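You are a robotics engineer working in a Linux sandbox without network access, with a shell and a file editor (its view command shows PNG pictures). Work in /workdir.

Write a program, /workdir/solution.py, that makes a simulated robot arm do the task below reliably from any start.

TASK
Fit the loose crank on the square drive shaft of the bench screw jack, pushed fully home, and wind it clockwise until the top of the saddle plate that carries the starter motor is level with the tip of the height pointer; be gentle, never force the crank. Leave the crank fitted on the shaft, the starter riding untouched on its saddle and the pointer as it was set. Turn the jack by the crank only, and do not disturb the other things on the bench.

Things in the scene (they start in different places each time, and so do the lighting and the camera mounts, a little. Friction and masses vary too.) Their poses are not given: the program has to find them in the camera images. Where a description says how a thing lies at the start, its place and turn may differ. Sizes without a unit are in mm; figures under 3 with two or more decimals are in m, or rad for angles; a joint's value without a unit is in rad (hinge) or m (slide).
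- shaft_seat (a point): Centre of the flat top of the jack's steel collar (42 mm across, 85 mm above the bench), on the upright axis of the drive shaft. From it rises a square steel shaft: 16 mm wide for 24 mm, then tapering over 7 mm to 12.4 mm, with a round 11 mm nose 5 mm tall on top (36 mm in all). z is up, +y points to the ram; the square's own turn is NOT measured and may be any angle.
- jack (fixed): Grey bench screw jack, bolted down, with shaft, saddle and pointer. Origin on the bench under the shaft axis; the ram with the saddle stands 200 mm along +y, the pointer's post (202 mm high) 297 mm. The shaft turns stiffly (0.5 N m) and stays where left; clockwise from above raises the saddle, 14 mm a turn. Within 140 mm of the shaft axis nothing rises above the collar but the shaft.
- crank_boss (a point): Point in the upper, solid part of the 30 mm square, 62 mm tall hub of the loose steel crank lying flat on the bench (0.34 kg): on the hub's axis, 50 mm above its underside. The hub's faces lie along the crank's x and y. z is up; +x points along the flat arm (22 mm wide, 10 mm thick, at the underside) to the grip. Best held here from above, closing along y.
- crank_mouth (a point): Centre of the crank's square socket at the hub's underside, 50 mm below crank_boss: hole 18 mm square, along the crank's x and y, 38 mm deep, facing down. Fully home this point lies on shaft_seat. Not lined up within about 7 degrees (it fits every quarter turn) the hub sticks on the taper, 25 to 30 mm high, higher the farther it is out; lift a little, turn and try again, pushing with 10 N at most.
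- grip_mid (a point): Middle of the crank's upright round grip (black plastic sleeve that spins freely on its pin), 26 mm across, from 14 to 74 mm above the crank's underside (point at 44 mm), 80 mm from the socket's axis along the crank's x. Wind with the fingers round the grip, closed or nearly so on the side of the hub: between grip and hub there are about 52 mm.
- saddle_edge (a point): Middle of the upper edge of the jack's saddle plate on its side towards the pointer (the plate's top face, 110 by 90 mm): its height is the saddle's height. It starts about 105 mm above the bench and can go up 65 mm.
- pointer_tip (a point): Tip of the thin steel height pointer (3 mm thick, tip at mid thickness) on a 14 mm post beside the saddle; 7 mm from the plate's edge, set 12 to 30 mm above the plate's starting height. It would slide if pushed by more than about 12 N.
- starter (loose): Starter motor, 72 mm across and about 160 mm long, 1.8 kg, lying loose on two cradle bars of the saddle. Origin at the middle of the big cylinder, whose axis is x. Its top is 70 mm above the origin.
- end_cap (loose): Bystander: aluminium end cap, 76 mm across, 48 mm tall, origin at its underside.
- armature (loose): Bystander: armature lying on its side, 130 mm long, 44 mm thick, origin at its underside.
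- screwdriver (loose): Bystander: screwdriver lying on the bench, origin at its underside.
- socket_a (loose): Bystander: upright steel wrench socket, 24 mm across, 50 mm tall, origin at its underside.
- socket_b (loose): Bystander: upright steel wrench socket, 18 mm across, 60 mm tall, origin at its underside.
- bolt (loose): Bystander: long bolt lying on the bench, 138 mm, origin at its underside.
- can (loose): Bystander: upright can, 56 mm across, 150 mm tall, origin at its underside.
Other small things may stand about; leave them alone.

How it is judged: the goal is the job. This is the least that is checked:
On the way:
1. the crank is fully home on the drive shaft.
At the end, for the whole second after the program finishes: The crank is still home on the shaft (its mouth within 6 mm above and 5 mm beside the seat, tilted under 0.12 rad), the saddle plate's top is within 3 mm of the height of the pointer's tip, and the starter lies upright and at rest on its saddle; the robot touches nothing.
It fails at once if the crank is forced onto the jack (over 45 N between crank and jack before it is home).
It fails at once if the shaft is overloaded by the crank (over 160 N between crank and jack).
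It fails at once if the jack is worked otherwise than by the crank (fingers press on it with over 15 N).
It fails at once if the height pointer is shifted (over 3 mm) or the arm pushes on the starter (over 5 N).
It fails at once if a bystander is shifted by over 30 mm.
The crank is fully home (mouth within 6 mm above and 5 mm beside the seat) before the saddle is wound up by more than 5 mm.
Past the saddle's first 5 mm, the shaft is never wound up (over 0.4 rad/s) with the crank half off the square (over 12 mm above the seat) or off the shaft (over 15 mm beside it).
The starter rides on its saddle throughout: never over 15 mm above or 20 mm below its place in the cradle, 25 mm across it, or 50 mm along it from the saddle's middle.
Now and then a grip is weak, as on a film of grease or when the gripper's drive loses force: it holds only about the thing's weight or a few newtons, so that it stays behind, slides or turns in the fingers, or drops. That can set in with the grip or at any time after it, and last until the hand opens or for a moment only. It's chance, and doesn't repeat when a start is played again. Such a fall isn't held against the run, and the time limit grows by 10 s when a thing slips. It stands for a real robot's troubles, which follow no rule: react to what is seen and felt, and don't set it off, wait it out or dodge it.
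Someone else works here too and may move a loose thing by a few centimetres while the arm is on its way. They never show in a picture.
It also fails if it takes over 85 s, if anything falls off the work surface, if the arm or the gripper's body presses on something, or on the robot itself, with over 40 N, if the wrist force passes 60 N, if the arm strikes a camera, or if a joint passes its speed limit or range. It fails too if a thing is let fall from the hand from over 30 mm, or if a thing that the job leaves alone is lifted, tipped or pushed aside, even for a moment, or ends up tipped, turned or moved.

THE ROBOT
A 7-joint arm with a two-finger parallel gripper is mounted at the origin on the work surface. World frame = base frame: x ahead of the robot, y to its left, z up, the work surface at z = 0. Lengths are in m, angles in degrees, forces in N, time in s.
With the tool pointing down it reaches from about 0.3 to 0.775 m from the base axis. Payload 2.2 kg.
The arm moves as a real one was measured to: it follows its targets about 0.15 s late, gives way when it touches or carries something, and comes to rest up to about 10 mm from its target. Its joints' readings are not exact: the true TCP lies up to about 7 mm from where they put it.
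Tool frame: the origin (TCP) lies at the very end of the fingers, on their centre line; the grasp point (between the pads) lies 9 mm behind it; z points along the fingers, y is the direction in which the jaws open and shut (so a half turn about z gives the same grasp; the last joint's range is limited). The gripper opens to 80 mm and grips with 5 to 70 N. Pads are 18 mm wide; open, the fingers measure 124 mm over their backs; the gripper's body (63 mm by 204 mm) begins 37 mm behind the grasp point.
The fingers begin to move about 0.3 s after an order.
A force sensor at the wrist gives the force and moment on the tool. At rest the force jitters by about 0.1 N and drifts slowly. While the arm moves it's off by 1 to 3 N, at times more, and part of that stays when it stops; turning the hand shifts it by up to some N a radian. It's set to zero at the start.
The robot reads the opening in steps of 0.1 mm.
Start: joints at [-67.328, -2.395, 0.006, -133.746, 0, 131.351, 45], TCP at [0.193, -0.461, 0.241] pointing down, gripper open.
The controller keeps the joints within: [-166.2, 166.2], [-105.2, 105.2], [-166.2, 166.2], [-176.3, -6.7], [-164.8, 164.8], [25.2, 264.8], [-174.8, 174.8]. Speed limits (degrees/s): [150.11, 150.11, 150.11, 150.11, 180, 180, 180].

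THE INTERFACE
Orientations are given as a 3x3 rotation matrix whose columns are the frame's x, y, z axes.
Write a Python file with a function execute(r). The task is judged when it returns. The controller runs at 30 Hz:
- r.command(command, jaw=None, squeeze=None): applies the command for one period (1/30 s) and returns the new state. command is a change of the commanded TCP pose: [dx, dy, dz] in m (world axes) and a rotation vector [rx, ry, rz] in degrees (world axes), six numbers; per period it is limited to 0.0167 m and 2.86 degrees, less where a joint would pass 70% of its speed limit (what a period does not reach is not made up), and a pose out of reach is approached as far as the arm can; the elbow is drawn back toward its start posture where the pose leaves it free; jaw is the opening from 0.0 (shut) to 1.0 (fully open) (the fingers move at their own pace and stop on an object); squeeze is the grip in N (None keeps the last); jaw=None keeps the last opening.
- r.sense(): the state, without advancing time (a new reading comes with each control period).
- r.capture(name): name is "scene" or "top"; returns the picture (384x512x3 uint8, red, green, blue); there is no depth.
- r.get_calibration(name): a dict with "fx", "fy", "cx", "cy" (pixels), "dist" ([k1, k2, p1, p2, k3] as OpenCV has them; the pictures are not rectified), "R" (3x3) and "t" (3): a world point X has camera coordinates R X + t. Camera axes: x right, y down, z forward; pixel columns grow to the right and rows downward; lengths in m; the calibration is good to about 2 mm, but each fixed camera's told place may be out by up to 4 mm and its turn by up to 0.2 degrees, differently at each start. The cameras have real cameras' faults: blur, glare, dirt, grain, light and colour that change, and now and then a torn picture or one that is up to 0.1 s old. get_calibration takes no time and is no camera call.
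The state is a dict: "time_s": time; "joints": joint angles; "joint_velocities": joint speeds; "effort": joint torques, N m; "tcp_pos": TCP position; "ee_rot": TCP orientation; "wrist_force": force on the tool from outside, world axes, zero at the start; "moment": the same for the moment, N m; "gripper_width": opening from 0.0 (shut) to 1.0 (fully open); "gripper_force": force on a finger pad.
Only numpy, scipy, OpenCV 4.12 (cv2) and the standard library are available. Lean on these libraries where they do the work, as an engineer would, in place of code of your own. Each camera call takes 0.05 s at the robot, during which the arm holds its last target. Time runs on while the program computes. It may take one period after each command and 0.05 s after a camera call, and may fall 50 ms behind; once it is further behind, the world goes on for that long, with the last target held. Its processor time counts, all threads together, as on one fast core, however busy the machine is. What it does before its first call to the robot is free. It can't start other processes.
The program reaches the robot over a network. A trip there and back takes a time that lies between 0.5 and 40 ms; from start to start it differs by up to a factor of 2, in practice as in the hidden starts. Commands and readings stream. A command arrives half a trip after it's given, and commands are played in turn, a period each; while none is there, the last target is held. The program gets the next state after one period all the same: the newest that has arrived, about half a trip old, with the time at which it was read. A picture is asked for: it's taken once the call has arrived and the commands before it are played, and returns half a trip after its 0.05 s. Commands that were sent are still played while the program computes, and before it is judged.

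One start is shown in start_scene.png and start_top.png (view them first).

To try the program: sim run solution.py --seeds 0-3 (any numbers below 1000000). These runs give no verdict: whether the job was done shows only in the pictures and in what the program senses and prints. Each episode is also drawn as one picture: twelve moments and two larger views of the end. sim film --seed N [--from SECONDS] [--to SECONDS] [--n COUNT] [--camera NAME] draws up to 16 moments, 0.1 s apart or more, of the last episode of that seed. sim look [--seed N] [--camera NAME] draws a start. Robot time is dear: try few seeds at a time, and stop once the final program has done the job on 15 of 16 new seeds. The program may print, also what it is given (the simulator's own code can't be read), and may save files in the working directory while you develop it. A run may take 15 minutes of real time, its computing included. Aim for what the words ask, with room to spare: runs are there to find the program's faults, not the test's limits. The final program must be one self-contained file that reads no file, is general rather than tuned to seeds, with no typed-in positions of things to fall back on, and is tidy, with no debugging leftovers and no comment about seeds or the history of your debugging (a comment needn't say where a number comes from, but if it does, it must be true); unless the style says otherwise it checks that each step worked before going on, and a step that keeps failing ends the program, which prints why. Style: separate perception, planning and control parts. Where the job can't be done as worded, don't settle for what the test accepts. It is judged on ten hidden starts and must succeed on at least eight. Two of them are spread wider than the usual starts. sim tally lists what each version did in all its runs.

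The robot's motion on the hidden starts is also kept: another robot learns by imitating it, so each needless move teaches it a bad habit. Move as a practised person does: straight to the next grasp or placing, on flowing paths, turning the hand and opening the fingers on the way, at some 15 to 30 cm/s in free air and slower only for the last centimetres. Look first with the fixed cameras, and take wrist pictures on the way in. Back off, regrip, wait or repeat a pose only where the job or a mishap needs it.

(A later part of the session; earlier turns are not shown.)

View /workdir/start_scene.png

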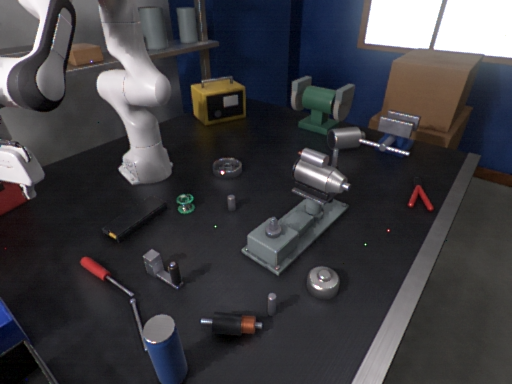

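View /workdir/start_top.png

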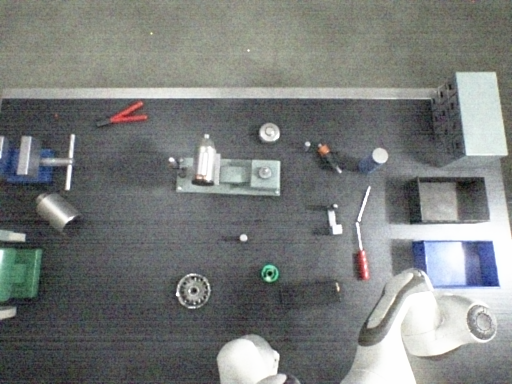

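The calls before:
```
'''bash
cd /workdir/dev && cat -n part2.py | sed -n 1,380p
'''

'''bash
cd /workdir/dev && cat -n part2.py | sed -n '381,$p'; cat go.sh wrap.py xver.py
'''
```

```text
     1	
     2	
     3	# ---------------------------------------------------------------- planning
     4	
     5	PERIOD = 1 / 30
     6	HUB_HOLD = 39 * MM              # fingertips above the crank's underside
     7	GRIP_HOLD = 42 * MM
     8	CROSSING_HEIGHT = 0.30          # clears the starter
     9	
    10	
    11	def pointing_down(yaw, lean=0.0):
    12	    """The hand's rotation, with its fingers leaning from straight down towards `yaw`."""
    13	    return rot_z(yaw) @ turned([0, -lean, 0]) @ np.diag([1.0, -1, -1])
    14	
    15	
    16	def wrist_turn(start, end):
    17	    """The rotation from one hand pose to another, the way round that the last joint allows."""
    18	    def unwound_yaw(pose):
    19	        middle = np.arctan2(pose.pos[1], pose.pos[0]) + np.pi / 4
    20	        return middle + wrap(pose.yaw - middle)
    21	
    22	    rotation, change = turn_between(start.rot, end.rot), unwound_yaw(end) - unwound_yaw(start)
    23	    if abs(change) > np.pi / 2 and change * rotation[2] < 0:
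    24	        rotation *= 1 - 2 * np.pi / np.linalg.norm(rotation)
    25	    return rotation
    26	
    27	
    28	def over(pose, height):
    29	    return np.array([*pose.pos[:2], height])
    30	
    31	
    32	def sweep(start, via, end, speed=0.25, start_speed=0.0, end_speed=0.0, turn=(0.0, 0.85)):
    33	    """Hand poses, one a period, on a smooth curve drawn towards the `via` points.
    34	
    35	    The hand turns during the share `turn` of the way.
    36	    """
    37	    points = np.array([start.pos, *via, end.pos])
    38	    degree = min(2, len(points) - 1)
    39	    knots = np.r_[np.zeros(degree), np.linspace(0, 1, len(points) - degree + 1), np.ones(degree)]
    40	    curve = BSpline(knots, points, degree)(np.linspace(0, 1, 201))
    41	    gaps = np.linalg.norm(np.diff(curve, axis=0), axis=1) + 1e-6
    42	    way = np.r_[0, np.cumsum(gaps)]
    43	    share = np.clip((way / way[-1] - turn[0]) / (turn[1] - turn[0]), 0, 1)
    44	    share = share ** 2 * (3 - 2 * share)
    45	    rotation = wrist_turn(start, end)
    46	    middle = way[:-1] + gaps / 2
    47	    pace = np.minimum(speed, np.sqrt(np.minimum(start_speed ** 2 + 1.0 * middle, end_speed ** 2 + 0.5 * (way[-1] - middle))))
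    48	    times = np.r_[0, np.cumsum(np.maximum(gaps / pace, np.diff(share) * np.linalg.norm(rotation) / 1.1))]
    49	    ticks = np.linspace(0, times[-1], int(times[-1] / PERIOD) + 2)[1:]
    50	    samples = np.array([np.interp(ticks, times, column) for column in [*curve.T, share]]).T
    51	    return [Pose(s[:3], rot @ start.rot) for s, rot in zip(samples, turned(np.outer(samples[:, 3], rotation)))]
    52	
    53	
    54	def hub_grasp(crank):
    55	    """The hand's pose on the hub; half a turn round if the last joint would be near its limit."""
    56	    turn = wrap(crank.yaw - np.arctan2(crank.pos[1], crank.pos[0]) - np.pi / 4)
    57	    return Pose(crank(HUB_HOLD * UP), pointing_down(crank.yaw + np.pi * (abs(turn) > 2.6)))
    58	
    59	
    60	def grip_grasp(jack, angle):
    61	    """The hand's pose on the fitted crank's grip, its narrow side towards the starter."""
    62	    pos = jack.pos + CRANK_RADIUS * rot_z(angle)[:, 0] + (SEAT_HEIGHT + GRIP_HOLD) * UP
    63	    return Pose(pos, pointing_down(jack.yaw + np.pi / 2))
    64	
    65	
    66	class Feeler:
    67	    """How one fingertip of the leaning, wide open hand reaches down beside the pointer's post.
    68	
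    69	    Its frame lies on the post's top, with x the way the fingers point. The hand comes from
    70	    the side away from the starter, and about square to the arm, which keeps the wrist easy.
    71	    """
    72	    CORNER = np.array([8, -40, -1]) * MM    # the fingertip's lowest inner corner
    73	
    74	    def __init__(self, jack):
    75	        post = jack(POST_TOP)
    76	        distance, bearing = np.hypot(*post[:2]), np.arctan2(post[1], post[0])
    77	        heading = min(bearing - np.radians(np.interp(distance, [0.5, 0.65, 0.8], [100, 75, 58])),
    78	                      jack.yaw - np.radians(27))
    79	        self.frame = Pose(post, rot_z(heading))
    80	        self.rot = pointing_down(heading, np.radians(55)) @ rot_z(np.pi)
    81	
    82	    def hand_at(self, point):
    83	        return Pose(self.frame(point) - self.rot @ self.CORNER, self.rot)
    84	
    85	    def point_of(self, hand):
    86	        return (hand(self.CORNER) - self.frame.pos) @ self.frame.rot
    87	
    88	
    89	def winding_angles(start, end, speed=0.15, ramp=0.9):
    90	    """Crank angles, one a period, easing in and out."""
    91	    steps = max(1, round(abs(end - start) * CRANK_RADIUS / speed / PERIOD))
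    92	    pace = np.convolve(np.ones(steps), np.hanning(round(ramp / PERIOD) + 2)[1:-1])
    93	    return start + (end - start) * np.cumsum(pace) / pace.sum()
    94	
    95	
    96	# ----------------------------------------------------------------- control
    97	
    98	ALL_AXES = np.ones(6)
    99	NOT_HEIGHT = np.array([1, 1, 0, 1, 1, 1])
   100	TILT_ONLY = np.array([0, 0, 0, 1, 1, 0])
   101	TURNS_ONLY = np.array([0, 0, 0, 1, 1, 1])
   102	
   103	
   104	class DragModel:
   105	    """The lead that a target needs to overcome the arm's joint friction and uneven damping."""
   106	    LINKS = [(0, 0.333, 0), (0, 0, -1), (0, 0.316, 1), (0.0825, 0, 1),      # a, d, quarter turns of twist
   107	             (-0.0825, 0.384, -1), (0, 0, 1), (0.088, 0, 1)]
   108	    FLANGE, TCP = 0.107, 0.2192
   109	    JOINT_STIFFNESS = np.diag([40, 30, 50, 25, 35, 25, 10])
   110	    JOINT_DAMPING = np.diag([7.3, 7.0, 7.6, 6.2, 4.5, 2.4, 1.3])
   111	    JOINT_FRICTION = np.array([0.75, 0.87, 0.64, 0.45, 0.85, 0.96, 0.37])
   112	    HAND_STIFFNESS = np.repeat([400, 15], 3)
   113	    HAND_DAMPING = np.repeat([21, 2.5], 3)
   114	    ELBOW_PULL = 0.022
   115	    RESPONSE = 0.11
   116	    SHARE = 0.92
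   117	    SLACK = 0.002
   118	    PUSH = 0.12
   119	
   120	    def __init__(self):
   121	        self.sliding = np.zeros(7)      # each joint's friction, from -1 to 1
   122	        self.twists = [turned([twist * np.pi / 2, 0, 0]) for _, _, twist in self.LINKS]
   123	
   124	    def jacobians(self, joints):
   125	        pos, rot, origins, axes = np.zeros(3), np.eye(3), [], []
   126	        for (a, d, _), twist, angle in zip(self.LINKS, self.twists, joints):
   127	            pos = pos + rot @ ([a, 0, 0] + d * twist[:, 2])
   128	            rot = rot @ twist @ rot_z(angle)
   129	            origins.append(pos)
   130	            axes.append(rot[:, 2])
   131	        return [np.c_[np.cross(axes, pos + length * rot[:, 2] - origins), axes].T
   132	                for length in (self.FLANGE, self.TCP)]
   133	
   134	    def lead(self, joints, motion, error, force):
   135	        flange, tcp = self.jacobians(joints)
   136	        stiffness = self.JOINT_STIFFNESS + flange.T * self.HAND_STIFFNESS @ flange
   137	        damping = self.JOINT_DAMPING + flange.T * self.HAND_DAMPING @ flange
   138	        inverse = tcp.T @ np.linalg.inv(tcp @ tcp.T + 1e-4 * np.eye(6))
   139	        change = inverse @ motion - self.ELBOW_PULL * joints[2] * (np.eye(7) - inverse @ tcp)[2]
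   140	        urge = (change + self.PUSH * inverse @ error) / self.SLACK
   141	        self.sliding = np.clip(self.sliding + np.clip(urge, -0.5, 0.5), -1, 1)
   142	        torque = self.SHARE * self.JOINT_FRICTION * self.sliding + damping @ change / PERIOD
   143	        torque += force @ tcp[:3]
   144	        return tcp @ np.linalg.solve(stiffness, torque) - self.RESPONSE * motion / PERIOD
   145	
   146	
   147	class Arm:
   148	    """Follows a goal pose; a lead and an integrating trim take out the arm's friction and sag."""
   149	    LAG = 0.17
   150	    TRIM_RATE = 1.3
   151	    SENSOR_LEVER = 0.23
   152	
   153	    def __init__(self, robot):
   154	        self.robot = robot
   155	        self.loads = deque(maxlen=12)
   156	        self.read(robot.sense())
   157	        self.goal = self.sent = self.pose
   158	        self.drag = DragModel()
   159	        self.trim = np.zeros(6)
   160	        self.history = deque([(self.time, self.goal)], maxlen=12)
   161	        self.zero = np.zeros(6)
   162	        self.jaw = self.squeeze = None
   163	
   164	    def read(self, state):
   165	        self.time = state["time_s"]
   166	        self.joints = np.radians(state["joints"])
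   167	        self.pose = Pose(state["tcp_pos"], state["ee_rot"])
   168	        self.opening = state["gripper_width"] * JAW_SPAN
   169	        self.pinch = state["gripper_force"]
   170	        self.loads.append(np.r_[state["wrist_force"], state["moment"]])
   171	
   172	    def load(self, periods=1):
   173	        """Force and moment since the last tare, averaged over the last periods."""
   174	        return np.mean(list(self.loads)[-periods:], axis=0) - self.zero
   175	
   176	    def tare(self, periods=6):
   177	        self.zero = self.zero + self.load(periods)
   178	
   179	    def set_jaws(self, opening, squeeze=None):
   180	        self.jaw, self.squeeze = opening / JAW_SPAN, squeeze
   181	
   182	    def error(self):
   183	        """How far the hand is from where the goals given so far should have brought it."""
   184	        times = [t for t, _ in self.history]
   185	        place = np.interp(self.time - self.LAG, times, range(len(times)))
   186	        before, after = self.history[int(place)][1], self.history[int(np.ceil(place))][1]
   187	        errors = [np.r_[g.pos - self.pose.pos, turn_between(self.pose.rot, g.rot)] for g in (before, after)]
   188	        return errors[0] + place % 1 * (errors[1] - errors[0])
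   189	
   190	    def refresh(self):
   191	        """Catch up with the time spent on pictures or computing."""
   192	        state = self.robot.sense()
   193	        if state["time_s"] > self.time:
   194	            self.history.append((max(state["time_s"], self.history[-1][0]), self.goal))
   195	            self.read(state)
   196	
   197	    def step(self, goal=None, trimmed=ALL_AXES, force=np.zeros(3)):
   198	        """One period towards `goal`, trimming the given axes and exerting `force` on top."""
   199	        self.refresh()
   200	        goal = goal or self.goal
   201	        motion = np.r_[goal.pos - self.goal.pos, turn_between(self.goal.rot, goal.rot)]
   202	        limit = np.repeat([0.025, 0.1], 3)
   203	        error = trimmed * np.clip(self.error(), -limit / 4, limit / 4)
   204	        self.trim = np.clip(self.trim + self.TRIM_RATE * PERIOD * error, -limit, limit)
   205	        lead = self.trim + self.drag.lead(self.joints, motion, error, force)
   206	        shift = goal.pos + lead[:3] - self.sent.pos
   207	        turn = turn_between(self.sent.rot, turned(lead[3:]) @ goal.rot)
   208	        shift /= max(1.0, np.linalg.norm(shift) / 0.015)
   209	        turn /= max(1.0, np.linalg.norm(turn) / 0.048)
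   210	        self.goal, self.sent = goal, Pose(self.sent.pos + shift, turned(turn) @ self.sent.rot)
   211	        self.history.append((self.time + PERIOD, goal))
   212	        self.read(self.robot.command(np.r_[shift, np.degrees(turn)], self.jaw, self.squeeze))
   213	
   214	    def follow(self, path, check=None, trimmed=ALL_AXES):
   215	        for pose in path:
   216	            self.step(pose, trimmed)
   217	            if check:
   218	                check()
   219	
   220	    def settle(self, tolerance=1.5 * MM, longest=0.8):
   221	        for _ in range(round(longest / PERIOD)):
   222	            if np.linalg.norm(self.goal.pos - self.pose.pos) < tolerance:
   223	                break
   224	            self.step()
   225	
   226	    def side_force(self):
   227	        """The force across the fingers, from the moment, which is far steadier than the force."""
   228	        return np.cross(self.load()[3:], self.pose.rot[:, 2]) / self.SENSOR_LEVER
   229	
   230	    def yield_sideways(self, ignored=0.5):
   231	        """The shift for one period that gives way to the force across the fingers."""
   232	        force = self.side_force()
   233	        size = np.linalg.norm(force)
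   234	        return force / max(size, 1e-6) * np.clip(size - ignored, 0, 8) * 2.5 * MM * PERIOD
   235	
   236	    def close_on(self, width, squeeze):
   237	        """Close the fingers, giving way sideways; True if they hold something that wide."""
   238	        self.set_jaws(0.0, squeeze)
   239	        recent = deque(maxlen=4)
   240	        for tick in range(60):
   241	            self.step(self.goal.shifted(self.yield_sideways()))
   242	            recent.append(self.opening)
   243	            if tick > 14 and np.ptp(recent) < 0.25 * MM:
   244	                break
   245	        return abs(self.opening - width) < 3 * MM
   246	
   247	    def let_go(self, opening):
   248	        """End any push, open the fingers and wait only until they are clear."""
   249	        enough = min(self.opening + 8 * MM, opening - MM)
   250	        self.set_jaws(opening, SQUEEZE)
   251	        self.follow(sweep(self.goal, [], Pose(self.pose.pos, self.goal.rot), 0.06), trimmed=TURNS_ONLY)
   252	        for _ in range(40):
   253	            if self.opening > enough:
   254	                break
   255	            self.step(trimmed=TURNS_ONLY)
   256	
   257	    def lower_until(self, touched, distance, speed):
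   258	        """Go down until touched() holds; False if it never does."""
   259	        for _ in range(round(distance / speed / PERIOD)):
   260	            self.step(self.goal.shifted(-UP * speed * PERIOD))
   261	            if touched():
   262	                return True
   263	        return False
   264	
   265	
   266	class Mishap(Exception):
   267	    """A step did not work; it may be tried again."""
   268	
   269	
   270	SQUEEZE = 60
   271	TOUCH = 0.15
   272	WINDING_FORCE = 7.0
   273	BACKLASH = 0.12
   274	RANGE_TRUST = 0.45              # the camera's weight against the arm's, along the line of sight
   275	NOSE_PLAY = 3.5 * MM
   276	
   277	
   278	def check_grip(arm, width):
   279	    if arm.opening < width - 4 * MM:
   280	        raise Mishap("the crank slipped out of the fingers")
   281	    if arm.pinch < SQUEEZE / 2:
   282	        raise Mishap("the grip on the crank went weak")
   283	
   284	
   285	def check_free(arm):
   286	    if arm.pinch > 2.5:
   287	        raise Mishap("a finger ran into something")
   288	
   289	
   290	class Fitting:
   291	    """Works the crank, whose mouth lies at `mouth` in the hand, from above the shaft down to the seat."""
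   292	    NOSE, SHOULDER, TAPER = 33.3 * MM, 29.5 * MM, 22 * MM   # the mouth rests on each above this height
   293	    LIFT = 1.8 * MM
   294	
   295	    def __init__(self, arm, mouth):
   296	        self.arm, self.mouth = arm, mouth
   297	
   298	    def height(self):
   299	        return self.arm.pose(self.mouth)[2] - SEAT_HEIGHT
   300	
   301	    def press(self, force, speed=12 * MM):
   302	        """The shift for one period that sinks at `speed` until the push is `force`."""
   303	        if self.arm.opening < HUB_WIDTH - 3 * MM:
   304	            raise Mishap("the crank slipped out of the fingers")
   305	        return -UP * np.clip(speed * (1 - self.arm.load(2)[2] / force), -8 * MM, speed) * PERIOD
   306	
   307	    def land(self):
   308	        """Sink until the hub rests on something, or has reached the taper."""
   309	        arm, heights = self.arm, deque([np.inf], maxlen=2)
   310	        for _ in range(90):
   311	            if self.height() < self.SHOULDER or arm.load()[2] > 1.5 and heights[0] - self.height() < 0.25 * MM:
   312	                return
   313	            heights.append(self.height())
   314	            arm.step(arm.goal.shifted(self.press(6.0)), NOT_HEIGHT)
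   315	
   316	    def find_nose(self):
   317	        """Slide in a small spiral on top of the nose until the socket drops over it."""
   318	        arm, angle = self.arm, 0.0
   319	
   320	        def spiral(a):
   321	            return rot_z(arm.goal.yaw) @ [min(0.1 * a, 0.9) * np.cos(a), np.sin(a), 0] * (3.5 + 0.3 * a) * MM
   322	
   323	        while self.height() > self.NOSE:
   324	            if angle > 18:
   325	                raise Mishap("the socket did not find the shaft's nose")
   326	            further = angle + (0.1 if arm.load()[2] > 0.8 else 0.02)
   327	            arm.step(arm.goal.shifted(self.press(2.5) + spiral(further) - spiral(angle)), NOT_HEIGHT,
   328	                     np.clip(-0.8 * arm.side_force(), -2.5, 2.5))
   329	            angle = further
   330	        print('spiral', round(angle, 1))  #DBG
   331	
   332	    def centre(self):
   333	        """Lift a little, feel two walls of the socket with the nose, and back off to the middle."""
   334	        arm, axes = self.arm, rot_z(self.arm.goal.yaw)
   335	        middle = arm.pose.pos + self.LIFT * UP
   336	
   337	        def creep(target):
   338	            shift = np.clip((target - arm.goal.pos) @ axes, -0.8 * MM, [0.4 * MM, 0.4 * MM, MM])
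   339	            arm.step(arm.goal.shifted(axes @ shift), 2 * ALL_AXES)
   340	
   341	        for along in axes.T[:2]:
   342	            for tick in range(45):
   343	                creep(middle + 10 * MM * along)
   344	                force = arm.side_force()
   345	                rubbing = max(arm.load(2)[2], 0) + abs(np.cross(force, along)[2])
   346	                if tick > 5 and -force @ along > 0.6 + 0.9 * rubbing:
   347	                    break
   348	            middle = middle + along * ((arm.pose.pos - middle) @ along - NOSE_PLAY)
   349	        for _ in range(30):
   350	            if np.linalg.norm((arm.pose.pos - middle)[:2]) < 0.9 * MM:
   351	                break
   352	            creep(middle)
   353	        print('centred', arm.time)  #DBG
   354	
   355	    def pass_shoulder(self):
   356	        """Lift a little, turn and try again until the hub gets over the top of the square."""
   357	        arm = self.arm
   358	        for tried in range(8):
   359	            self.land()
   360	            print('rest', round(self.height(), 4), round(arm.time, 1))  #DBG
   361	            if self.height() < self.SHOULDER:
   362	                return
   363	            if tried % 4 == 0:
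   364	                self.centre()
   365	            elif tried < 7:
   366	                rot = rot_z(0.5) @ arm.goal.rot
   367	                lifted = Pose(over(arm.goal, arm.pose.pos[2] + self.LIFT), arm.goal.rot)
   368	                arm.follow(sweep(arm.goal, [], lifted, 0.04))
   369	                arm.follow(sweep(lifted, [], Pose(lifted(self.mouth) - rot @ self.mouth, rot)), trimmed=2 * ALL_AXES)
   370	        raise Mishap("the socket did not get over the top of the square")
   371	
   372	    def line_up(self):
   373	        """Turn the way the taper leads, under a light push, until the squares match."""
   374	        arm, deadline = self.arm, self.arm.time + 7
   375	        sense, rate, reversed_at = 1, 0.0, 0.0
   376	        while self.height() > self.TAPER:
   377	            if arm.time > deadline:
   378	                raise Mishap("the socket did not line up with the square")
   379	            push, resistance = arm.load(2)[2], -sense * arm.load(2)[5]
   380	            if resistance > 0.06 and arm.time > reversed_at + 0.5:
```

```text
   381	                sense, rate, reversed_at = -sense, 0.0, arm.time
   382	                print('reverse', round(self.height(), 4), round(arm.time, 1))  #DBG
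   383	            rate += 0.4 * (np.interp(push, [1.0, 3.0], [0, 0.3]) - rate)
   384	            rot = rot_z(sense * rate * PERIOD) @ arm.goal.rot
   385	            mouth = arm.goal(self.mouth) + self.press(4.5) + arm.yield_sideways()
   386	            arm.step(Pose(mouth - rot @ self.mouth, rot), TILT_ONLY)
   387	
   388	    def push_home(self):
   389	        arm, deadline, heights = self.arm, self.arm.time + 5, deque([np.inf], maxlen=4)
   390	        while self.height() > 3.5 * MM or arm.load(2)[2] < 3.0 or heights[0] - self.height() > 0.3 * MM:
   391	            if arm.time > deadline or self.height() < -6 * MM:
   392	                raise Mishap("the crank did not come to rest on its seat")
   393	            heights.append(self.height())
   394	            untwist = rot_z(np.clip(arm.load(2)[5], -0.3, 0.3) * 0.6 * PERIOD)
   395	            shift = self.press(8.0, 28 * MM if self.height() > 10 * MM else 10 * MM) + arm.yield_sideways()
   396	            arm.step(Pose(arm.goal.pos + shift, untwist @ arm.goal.rot), TILT_ONLY)
   397	        print('seated', round(self.height(), 4), arm.time)  #DBG
   398	
   399	    def run(self):
   400	        self.land()
   401	        print('touch', round(self.height(), 4), self.arm.time)  #DBG
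   402	        self.find_nose()
   403	        self.pass_shoulder()
   404	        self.line_up()
   405	        self.push_home()
   406	
   407	
   408	class Winder:
   409	    """Leads the held grip round the shaft and counts how far the crank has really turned."""
   410	
   411	    def __init__(self, arm, jack, angle):
   412	        self.arm, self.jack, self.angle = arm, jack, angle
   413	
   414	    def track(self):
   415	        check_grip(self.arm, GRIP_WIDTH)
   416	        x, y, _ = self.arm.pose.pos - self.jack.pos
   417	        self.angle += wrap(np.arctan2(y, x) - self.angle)
   418	
   419	    def wind_to(self, end):
   420	        arm = self.arm
   421	        give = arm.goal.pos - grip_grasp(self.jack, self.angle).pos
   422	        sense = np.sign(end - self.angle)
   423	        angles = [*winding_angles(self.angle, end), *[end] * 5]
   424	        for tick, angle in enumerate(angles):
   425	            radial = rot_z(angle)[:, 0]
   426	            strain = radial * (arm.side_force() @ rot_z(self.angle)[:, 0]) + UP * (arm.load(3)[2] - 1.0)
   427	            give = np.clip(give * [0.98, 0.98, 1] + np.clip(strain, -8, 8) * 1.5 * MM * PERIOD, -8 * MM, 8 * MM)
   428	            pull = sense * WINDING_FORCE * min(1.0, tick / 20) * rot_z(angle - sense * 0.1)[:, 1]
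   429	            arm.step(grip_grasp(self.jack, angle).shifted(give), TURNS_ONLY, pull)
   430	            self.track()
   431	            if np.linalg.norm(arm.load(2)[:3]) > 28:
   432	                raise Mishap("the crank is too stiff to wind")
   433	
   434	
   435	def feel_slider_depth(arm, feeler):
   436	    """From just above the post, run the fingertip over its top and down to the pointer's slider.
   437	
   438	    Returns the depth of the slider below the post's top. The pad force is the finest sense of
   439	    touch there is; it reads half the force on the one finger.
   440	    """
   441	    outward = -feeler.frame.rot[:, 1]
   442	
   443	    def tip():
   444	        return feeler.point_of(arm.pose)
   445	
   446	    if not arm.lower_until(lambda: arm.pinch > TOUCH, 26 * MM, 14 * MM):
   447	        raise Mishap("the finger missed the pointer's post")
   448	    (_, edge, top), deadline = tip(), arm.time + 4
   449	    print('post', (tip() / MM).round(1), arm.time)  #DBG
   450	    while tip()[2] > top - 2 * MM:
   451	        if arm.time > deadline:
   452	            raise Mishap("the finger did not find the edge of the pointer's post")
   453	        touching = arm.pinch > TOUCH / 2
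   454	        if touching:
   455	            edge, top = tip()[1], max(top, tip()[2])
   456	        sink = np.clip(14 * MM * (1 - arm.pinch / 0.9), -10 * MM, 14 * MM)
   457	        arm.step(arm.goal.shifted((11 * MM * touching * outward - sink * UP) * PERIOD), NOT_HEIGHT)
   458	    print('edge', round(edge / MM, 1), round(top / MM, 1), arm.time)  #DBG
   459	    levels, speed, deadline = deque([np.inf], maxlen=3), 10 * MM, arm.time + 8
   460	    while arm.time < deadline and tip()[2] > top - 88 * MM and arm.pinch < 4:
   461	        _, side, level = tip()
   462	        if arm.pinch < TOUCH / 2:
   463	            arm.tare(1)
   464	        force = arm.side_force()
   465	        if force @ outward > 0.3 + 2 * force[2] and top - level < 52 * MM:
   466	            edge = min(edge, side)
   467	        if top - level > 45 * MM and levels[0] - level < 0.45 * MM and force[2] > 0.5 + 0.4 * force @ outward:
   468	            print('slider', (tip() / MM).round(1), round(edge / MM, 1), round(arm.pinch, 1), force.round(1), arm.time)  #DBG
   469	            feeler.edge = edge  #DBG
   470	            return top - level
   471	        levels.append(level)
   472	        speed = min(speed + 3 * MM, np.interp(top - level, [30 * MM, 48 * MM], [45 * MM, 12 * MM]))
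   473	        away = np.clip(feeler.point_of(arm.goal)[1] - (edge - 1.3 * MM), -0.3 * MM, 0.3 * MM)
   474	        arm.step(arm.goal.shifted(away * outward - speed * PERIOD * UP))
   475	    raise Mishap("the finger did not come to rest on the pointer's slider")
   476	
   477	
   478	# --------------------------------------------------------------------- job
   479	
   480	def attempt(what, tries, step, recover):
   481	    """Run a step, recovering from its mishaps; give the job up if it keeps failing."""
   482	    for tried in range(1, tries + 1):
   483	        try:
   484	            return step()
   485	        except Mishap as mishap:
   486	            print(f"While {what}: {mishap}")
   487	            if tried == tries:
   488	                raise JobError(f"{what} failed {tries} times, last because {mishap}") from mishap
   489	            recover()
   490	
   491	
   492	class Job:
   493	    def __init__(self, robot):
   494	        self.robot, self.arm = robot, Arm(robot)
   495	        self.cameras = {name: Camera(robot.get_calibration(name)) for name in ("scene", "top")}
   496	        views = {name: self.look(name, frames) for name, frames in (("scene", 5), ("top", 3))}
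   497	        self.jack, self.saddle = find_jack(views)
   498	        self.backdrop = views["scene"].grey
   499	        self.crank = find_crank(list(views.values()))
   500	        if self.crank is None:
   501	            raise JobError("the crank was not found on the bench")
   502	        self.felt_jack = self.jack      # the jack's place in the arm's own readings
   503	        self.grasp = None               # the hand's pose when it closed on the hub
   504	
   505	    def look(self, name, frames=1):
   506	        pictures = [self.robot.capture(name) for _ in range(frames)]
   507	        self.arm.refresh()
   508	        return View(self.cameras[name], pictures, hand_solids(self.arm.pose, self.arm.opening))
   509	
   510	    def look_at_shaft(self, yaws, frames=3):
   511	        """The crank's pose if it is on the shaft, else None."""
   512	        return find_mounted_crank(self.look("scene", frames), self.backdrop, self.jack(SEAT_HEIGHT * UP), yaws)
   513	
   514	    def crank_on_shaft(self):
   515	        return np.linalg.norm((self.crank.pos - self.felt_jack.pos)[:2]) < 5 * MM
   516	
   517	    def reach_hub(self):
   518	        """Go down round the hub, looking once more on the way in case the crank has been moved."""
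   519	        arm, crank = self.arm, self.crank
   520	        above = hub_grasp(crank).shifted(0.07 * UP)
   521	        rise = min(0.09, np.linalg.norm((above.pos - arm.goal.pos)[:2]))
   522	        arm.set_jaws(58 * MM, SQUEEZE)
   523	        arm.follow(sweep(arm.goal, [above.pos + rise * UP], above, end_speed=0.08))
   524	        if crank.pos[2] == 0:
   525	            seen = find_crank([self.look("scene")], crank.pos[:2], (0.06, 0.06),
   526	                              crank.yaw + np.radians(np.arange(-40, 41, 5)), 1)
   527	            print('moved', seen and ((seen.pos - crank.pos).round(4), round(wrap(seen.yaw - crank.yaw), 3)))  #DBG
   528	            if seen and (np.linalg.norm(seen.pos - crank.pos) > 5 * MM or abs(wrap(seen.yaw - crank.yaw)) > 0.1):
   529	                self.crank = seen
   530	        grasp = hub_grasp(self.crank)
   531	        arm.follow(sweep(arm.goal, [grasp.pos + 0.06 * UP, grasp.pos + 0.04 * UP], grasp, 0.12,
   532	                         start_speed=0.08, turn=(0, 0.5)), lambda: check_free(arm))
   533	
   534	    def take_hub(self):
   535	        arm = self.arm
   536	        if np.linalg.norm(arm.pose.pos - hub_grasp(self.crank).pos) > 8 * MM:
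   537	            self.reach_hub()
   538	        arm.tare(3)
   539	        held = arm.close_on(HUB_WIDTH, SQUEEZE)
   540	        self.grasp = Pose(arm.pose.pos, arm.goal.rot)
   541	        if not held:
   542	            raise Mishap("the fingers did not close on the hub")
   543	
   544	    def carry_to_shaft(self, hold):
   545	        """Bring the socket just over the shaft, side on to the camera; return its place in the hand."""
   546	        arm = self.arm
   547	        in_hand = self.grasp.rot.T @ self.crank.rot
   548	        sight = self.cameras["scene"].eye - self.jack.pos
   549	        hover = Pose(over(self.jack, SEAT_HEIGHT + SHAFT_LENGTH + 10 * MM + hold),
   550	                     pointing_down(np.arctan2(sight[1], sight[0]) + np.pi / 2))
   551	        level = hover.pos[2] + 0.02
   552	        path = sweep(arm.goal, [over(arm.goal, level), over(hover, level)], hover, turn=(0.2, 0.85))
   553	        arm.follow(path + [hover] * 5, lambda: check_grip(arm, HUB_WIDTH))
   554	        view = self.look("scene", 4)
   555	        check_grip(arm, HUB_WIDTH)
   556	        offset = find_held_crank(view, self.backdrop, Pose(arm.pose(hold * UP), arm.pose.rot @ in_hand))
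   557	        if offset is None:
   558	            raise Mishap("the crank has turned in the fingers")
   559	        mouth = np.array([offset @ hover.rot[:, 0] - gripper_offset(view, arm.pose), 0, hold])
   560	        print('held', (offset @ hover.rot).round(4), mouth.round(4), arm.time)  #DBG
   561	        if abs(mouth[0]) > 14 * MM:
   562	            raise Mishap("the hub is held by its edge")
   563	        start = hover.shifted(-hover.rot @ (offset @ hover.rot * [1, RANGE_TRUST, 0]) - 6 * MM * UP)
   564	        self.aim = start(mouth), hover.rot  #DBG
   565	        arm.follow(sweep(arm.goal, [], start, 0.025, end_speed=0.014), lambda: check_grip(arm, HUB_WIDTH))
   566	        arm.tare(8)
   567	        return mouth
   568	
   569	    def fit_crank(self):
   570	        arm = self.arm
   571	        self.take_hub()
   572	        mouth = (self.grasp.pos - self.crank.pos) * UP
   573	        if not self.crank_on_shaft():
   574	            mouth = self.carry_to_shaft(mouth[2])
   575	        Fitting(arm, mouth).run()
   576	        print('aim error', ((arm.pose(mouth) - self.aim[0]) @ self.aim[1] / MM)[:2].round(1), 'from jack', ((arm.pose(mouth) - self.jack.pos) / MM)[:2].round(1))  #DBG
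   577	        self.felt_jack = Pose(arm.pose(mouth) * [1, 1, 0], self.jack.rot)
   578	        yaw = arm.pose.yaw + self.crank.yaw - self.grasp.yaw
   579	        self.crank = Pose(self.felt_jack(SEAT_HEIGHT * UP), rot_z(yaw))
   580	        arm.let_go(JAW_SPAN)
   581	        arm.follow(sweep(arm.goal, [], arm.goal.shifted(0.085 * UP), end_speed=0.12))
   582	        if not any(is_home(self.look_at_shaft([yaw], frames)) for frames in (1, 4)):
   583	            raise Mishap("the crank is not seen home on the shaft")
   584	
   585	    def set_crank_down(self):
   586	        """Return a badly held crank to where it was taken from, and let go."""
   587	        arm = self.arm
   588	        if self.crank_on_shaft():
   589	            arm.let_go(58 * MM)
   590	            return
   591	        above, level = self.grasp.shifted(0.06 * UP), arm.goal.pos[2]
   592	        if np.linalg.norm((arm.goal.pos - self.jack.pos)[:2]) < 0.03:
   593	            level = self.grasp.pos[2] - self.crank.pos[2] + SEAT_HEIGHT + SHAFT_LENGTH + 0.04
   594	            arm.follow(sweep(arm.goal, [], Pose(over(arm.goal, level), arm.goal.rot), 0.06, end_speed=0.05))
   595	        if level > above.pos[2]:
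   596	            arm.follow(sweep(arm.goal, [over(above, level)], above, 0.2, end_speed=0.04))
   597	        arm.set_jaws(0.0, 15)       # lets the bench turn a drooping crank level
   598	        arm.tare()
   599	        arm.lower_until(lambda: arm.load()[2] > 10, arm.goal.pos[2] - self.grasp.pos[2], 0.04)
   600	        arm.let_go(58 * MM)
   601	
   602	    def find_crank_again(self):
   603	        arm = self.arm
   604	        if arm.pinch > 2 and HUB_WIDTH / 2 < arm.opening < 1.5 * HUB_WIDTH:
   605	            if abs(arm.opening - HUB_WIDTH) < 2 * MM and np.linalg.norm(arm.pose.pos - self.grasp.pos) < 8 * MM:
   606	                arm.set_jaws(42 * MM, SQUEEZE)      # it has not left its place: grip afresh
   607	                arm.follow(sweep(arm.goal, [], self.grasp) + [self.grasp] * 6)
   608	                return
   609	            self.set_crank_down()
   610	        arm.set_jaws(58 * MM, SQUEEZE)
   611	        level = max(arm.goal.pos[2] + 0.04, 0.22)
   612	        aside = Pose([*rot_z(np.arctan2(*self.crank.pos[1::-1]) - 0.6)[:2, 0] * 0.42, level], arm.goal.rot)
   613	        arm.follow(sweep(arm.goal, [], Pose(over(arm.goal, level), arm.goal.rot)))
   614	        self.crank = find_crank([self.look("scene", 3)])
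   615	        if self.crank is None:
   616	            raise JobError("the crank is not lying where it can be picked up")
   617	
   618	    def feel_pointer(self, feeler, aims):
   619	        """Return the height of the pointer's tip, which the starter hides from the cameras."""
   620	        arm = self.arm
   621	        above = feeler.hand_at(next(aims))
   622	        if np.linalg.norm(above.pos - arm.goal.pos) > 0.1:
   623	            arm.follow(sweep(arm.goal, [over(arm.goal, CROSSING_HEIGHT), over(above, CROSSING_HEIGHT)], above,
   624	                             start_speed=0.12, end_speed=0.014))
   625	        else:
   626	            arm.follow(sweep(arm.goal, [], above, 0.05, end_speed=0.014))
   627	        height = POST_TOP[2] - feel_slider_depth(arm, feeler) - SLIDER_RISE
   628	        print('pointer', round(height, 4), 'saddle', round(self.saddle, 4))  #DBG
   629	        if not 7 * MM < height - self.saddle < 38 * MM:
   630	            raise Mishap("the height felt cannot be the pointer's")
   631	        return height
   632	
   633	    def leave_post(self, feeler):
   634	        arm = self.arm
   635	        arm.follow(sweep(arm.goal, [], Pose(over(arm.pose, feeler.hand_at(0.025 * UP).pos[2]), arm.goal.rot), 0.06))
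   636	
   637	    def wind(self, winder, end, way_out):
   638	        """Take the grip, passing first the points in `way_out`, and wind to the angle `end`."""
   639	        arm = self.arm
   640	        grasp = grip_grasp(self.felt_jack, winder.angle)
   641	        if way_out:
   642	            path = sweep(arm.goal, [*way_out, over(grasp, CROSSING_HEIGHT), grasp.pos + 0.06 * UP], grasp,
   643	                         turn=(0.22, 0.75))
   644	            way_out.clear()
   645	        else:
   646	            path = sweep(arm.goal, [over(grasp, arm.goal.pos[2])] * 2, grasp, 0.15)
   647	        arm.follow(path[:len(path) // 2])
   648	        arm.set_jaws(52 * MM, SQUEEZE)
   649	        arm.follow(path[len(path) // 2:], lambda: check_free(arm))
   650	        arm.tare(3)
   651	        if not arm.close_on(GRIP_WIDTH, SQUEEZE):
   652	            raise Mishap("the fingers did not close on the grip")
   653	        winder.wind_to(end)
   654	        print('short', round(winder.angle - end, 3), arm.time)  #DBG
   655	        if abs(winder.angle - end) > 0.2:
   656	            raise Mishap("the crank stopped short")
   657	        self.leave_grip(winder)
   658	        if abs(winder.angle - end) > 0.3:
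   659	            raise Mishap("the crank is seen short of where it was led")
   660	
   661	    def leave_grip(self, winder):
   662	        """Let go, rise clear and see where the crank stands."""
   663	        arm = self.arm
   664	        clear = Pose(over(arm.pose, SEAT_HEIGHT + GRIP_HOLD + 0.1), arm.goal.rot)
   665	        arm.let_go(48 * MM)
   666	        arm.follow(sweep(arm.goal, [], clear))
   667	        for spread in ([0], np.radians(np.arange(-90, 181, 10))):
   668	            seen = self.look_at_shaft(winder.angle + np.array(spread))
   669	            if is_home(seen):
   670	                winder.angle += wrap(seen.yaw - winder.angle)
   671	                return
   672	        raise JobError("the crank is no longer seen home on the shaft")
   673	
   674	    def regain_grip(self, winder):
   675	        if abs(self.arm.opening - GRIP_WIDTH) < 3 * MM:
   676	            self.arm.let_go(40 * MM)
   677	        else:
   678	            self.leave_grip(winder)
   679	
   680	    def run(self):
   681	        attempt("fitting the crank", 4, self.fit_crank, self.find_crank_again)
   682	        feeler = Feeler(self.felt_jack)
   683	        aims = iter(np.array([[1, 7, 16], [4, 16, 16], [4, -2, 16]]) * MM)
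   684	        pointer = attempt("feeling the pointer", 3, lambda: self.feel_pointer(feeler, aims),
   685	                          lambda: self.leave_post(feeler))
   686	        clear = feeler.hand_at(feeler.point_of(self.arm.pose) + np.array([-4, -4, 15]) * MM)
   687	        way_out = [clear.pos, over(clear, CROSSING_HEIGHT)]
   688	        winder = Winder(self.arm, self.felt_jack, self.crank.yaw)
   689	        end = winder.angle - 2 * np.pi * (pointer - self.saddle) / LEAD - BACKLASH
   690	        self.feeler, self.pointer = feeler, pointer  #DBG
   691	        print('ANGLE', round(np.degrees(wrap(self.crank.yaw - self.jack.yaw, np.pi / 2)), 1))  #DBG
   692	        attempt("winding", 4, lambda: self.wind(winder, end, way_out), lambda: self.regain_grip(winder))
   693	        print(f"Done: the crank is home and the saddle is wound up by {(pointer - self.saddle) / MM:.1f} mm.")
   694	
   695	
   696	def execute(r):
   697	    try:
   698	        Job(r).run()
   699	    except JobError as error:
   700	        print(f"Stopped: {error}.")
cd /workdir/dev; cat ${SRC:-part1.py part2.py} $2 wrap.py > ../try.py; python3 lint.py ../try.py || exit; cd ..
sim run try.py --seeds $1 | awk '/^seed.*:.*ran|^seed [0-9]+:/{s=$2; sub(":","",s)} /pkl$/{system("mv " $1 " /workdir/data/r" s ".pkl");next} {print}' | tee -a dev/runs.txt


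import pickle as _pk
_exec, _step = execute, Arm.step
_LOG, _PICS = [], []
def _logged(self, *a, **k):
    _step(self, *a, **k)
    if self.time > 83: raise JobError('dev timeout')
    _LOG.append(dict(self.robot.sense(), gp=self.goal.pos, gR=self.goal.rot, trim=self.trim, zero=self.zero))
Arm.step = _logged
class _R:
    def __init__(s, r): s.r = r; s.command, s.sense, s.get_calibration = r.command, r.sense, r.get_calibration
    def capture(s, n):
        im = s.r.capture(n); _PICS.append((n, im, s.r.sense())); return im
def execute(r):
    _LOG.clear(); _PICS.clear()
    try: _exec(_R(r))
    finally:
        cal = {n: r.get_calibration(n) for n in ('scene', 'top')}
        f = '/workdir/data/c_%d.pkl' % abs(int(cal['top']['t'][0] * 1e7))
        _pk.dump(dict(cal=cal, log=_LOG, pics=_PICS), open(f, 'wb')); print(f)

_run = Job.run
def _verify(job):
    _run(job); arm = job.arm; f = job.feeler; print('job time', arm.time)
    jack = Pose(job.axis + f.frame.rot[:, 1] * (f.edge + 7 * MM), job.jack.rot); rot = pointing_down(jack.yaw - np.radians(40), np.radians(60)) @ rot_z(np.pi); corner = np.array([8, -46, -1]) * MM
    at = lambda *p: Pose(jack(np.array(p) * MM) - rot @ corner, rot)
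    def touch(d):
        ok = arm.lower_until(lambda: arm.pinch > 0.5, d * MM, 8 * MM); return arm.pose(corner)[2] / MM if ok else np.nan
    arm.set_jaws(.08); arm.follow(sweep(arm.goal, [[*arm.goal.pos[:2], .33], at(0, 297, 320).pos], at(0, 297, 218), turn=(.3, .85)))
    top = touch(24); h = job.pointer / MM + top - 202
    arm.follow(sweep(arm.goal, [at(0, 297, 240).pos], at(-70, 300, 230))); arm.set_jaws(0.004); arm.follow([arm.goal] * 25); corner = np.array([8, -8, -1]) * MM
    arm.follow(sweep(arm.goal, [at(-75, 265, h + 12).pos, at(-70, 260, h + 7).pos], at(-53, 244, h + 6), .08))
    plate = touch(18) - top + 202
    print('VERIFY plate %.1f pointer %.1f error %.1f seen start %.1f true start %.1f' % (plate, job.pointer / MM, plate - job.pointer / MM, getattr(job, 'seen', job.saddle) / MM, job.saddle / MM + plate - job.pointer / MM))
    arm.follow(sweep(arm.goal, [], at(-80, 270, h + 30), .08))
Job.run = _verify
```

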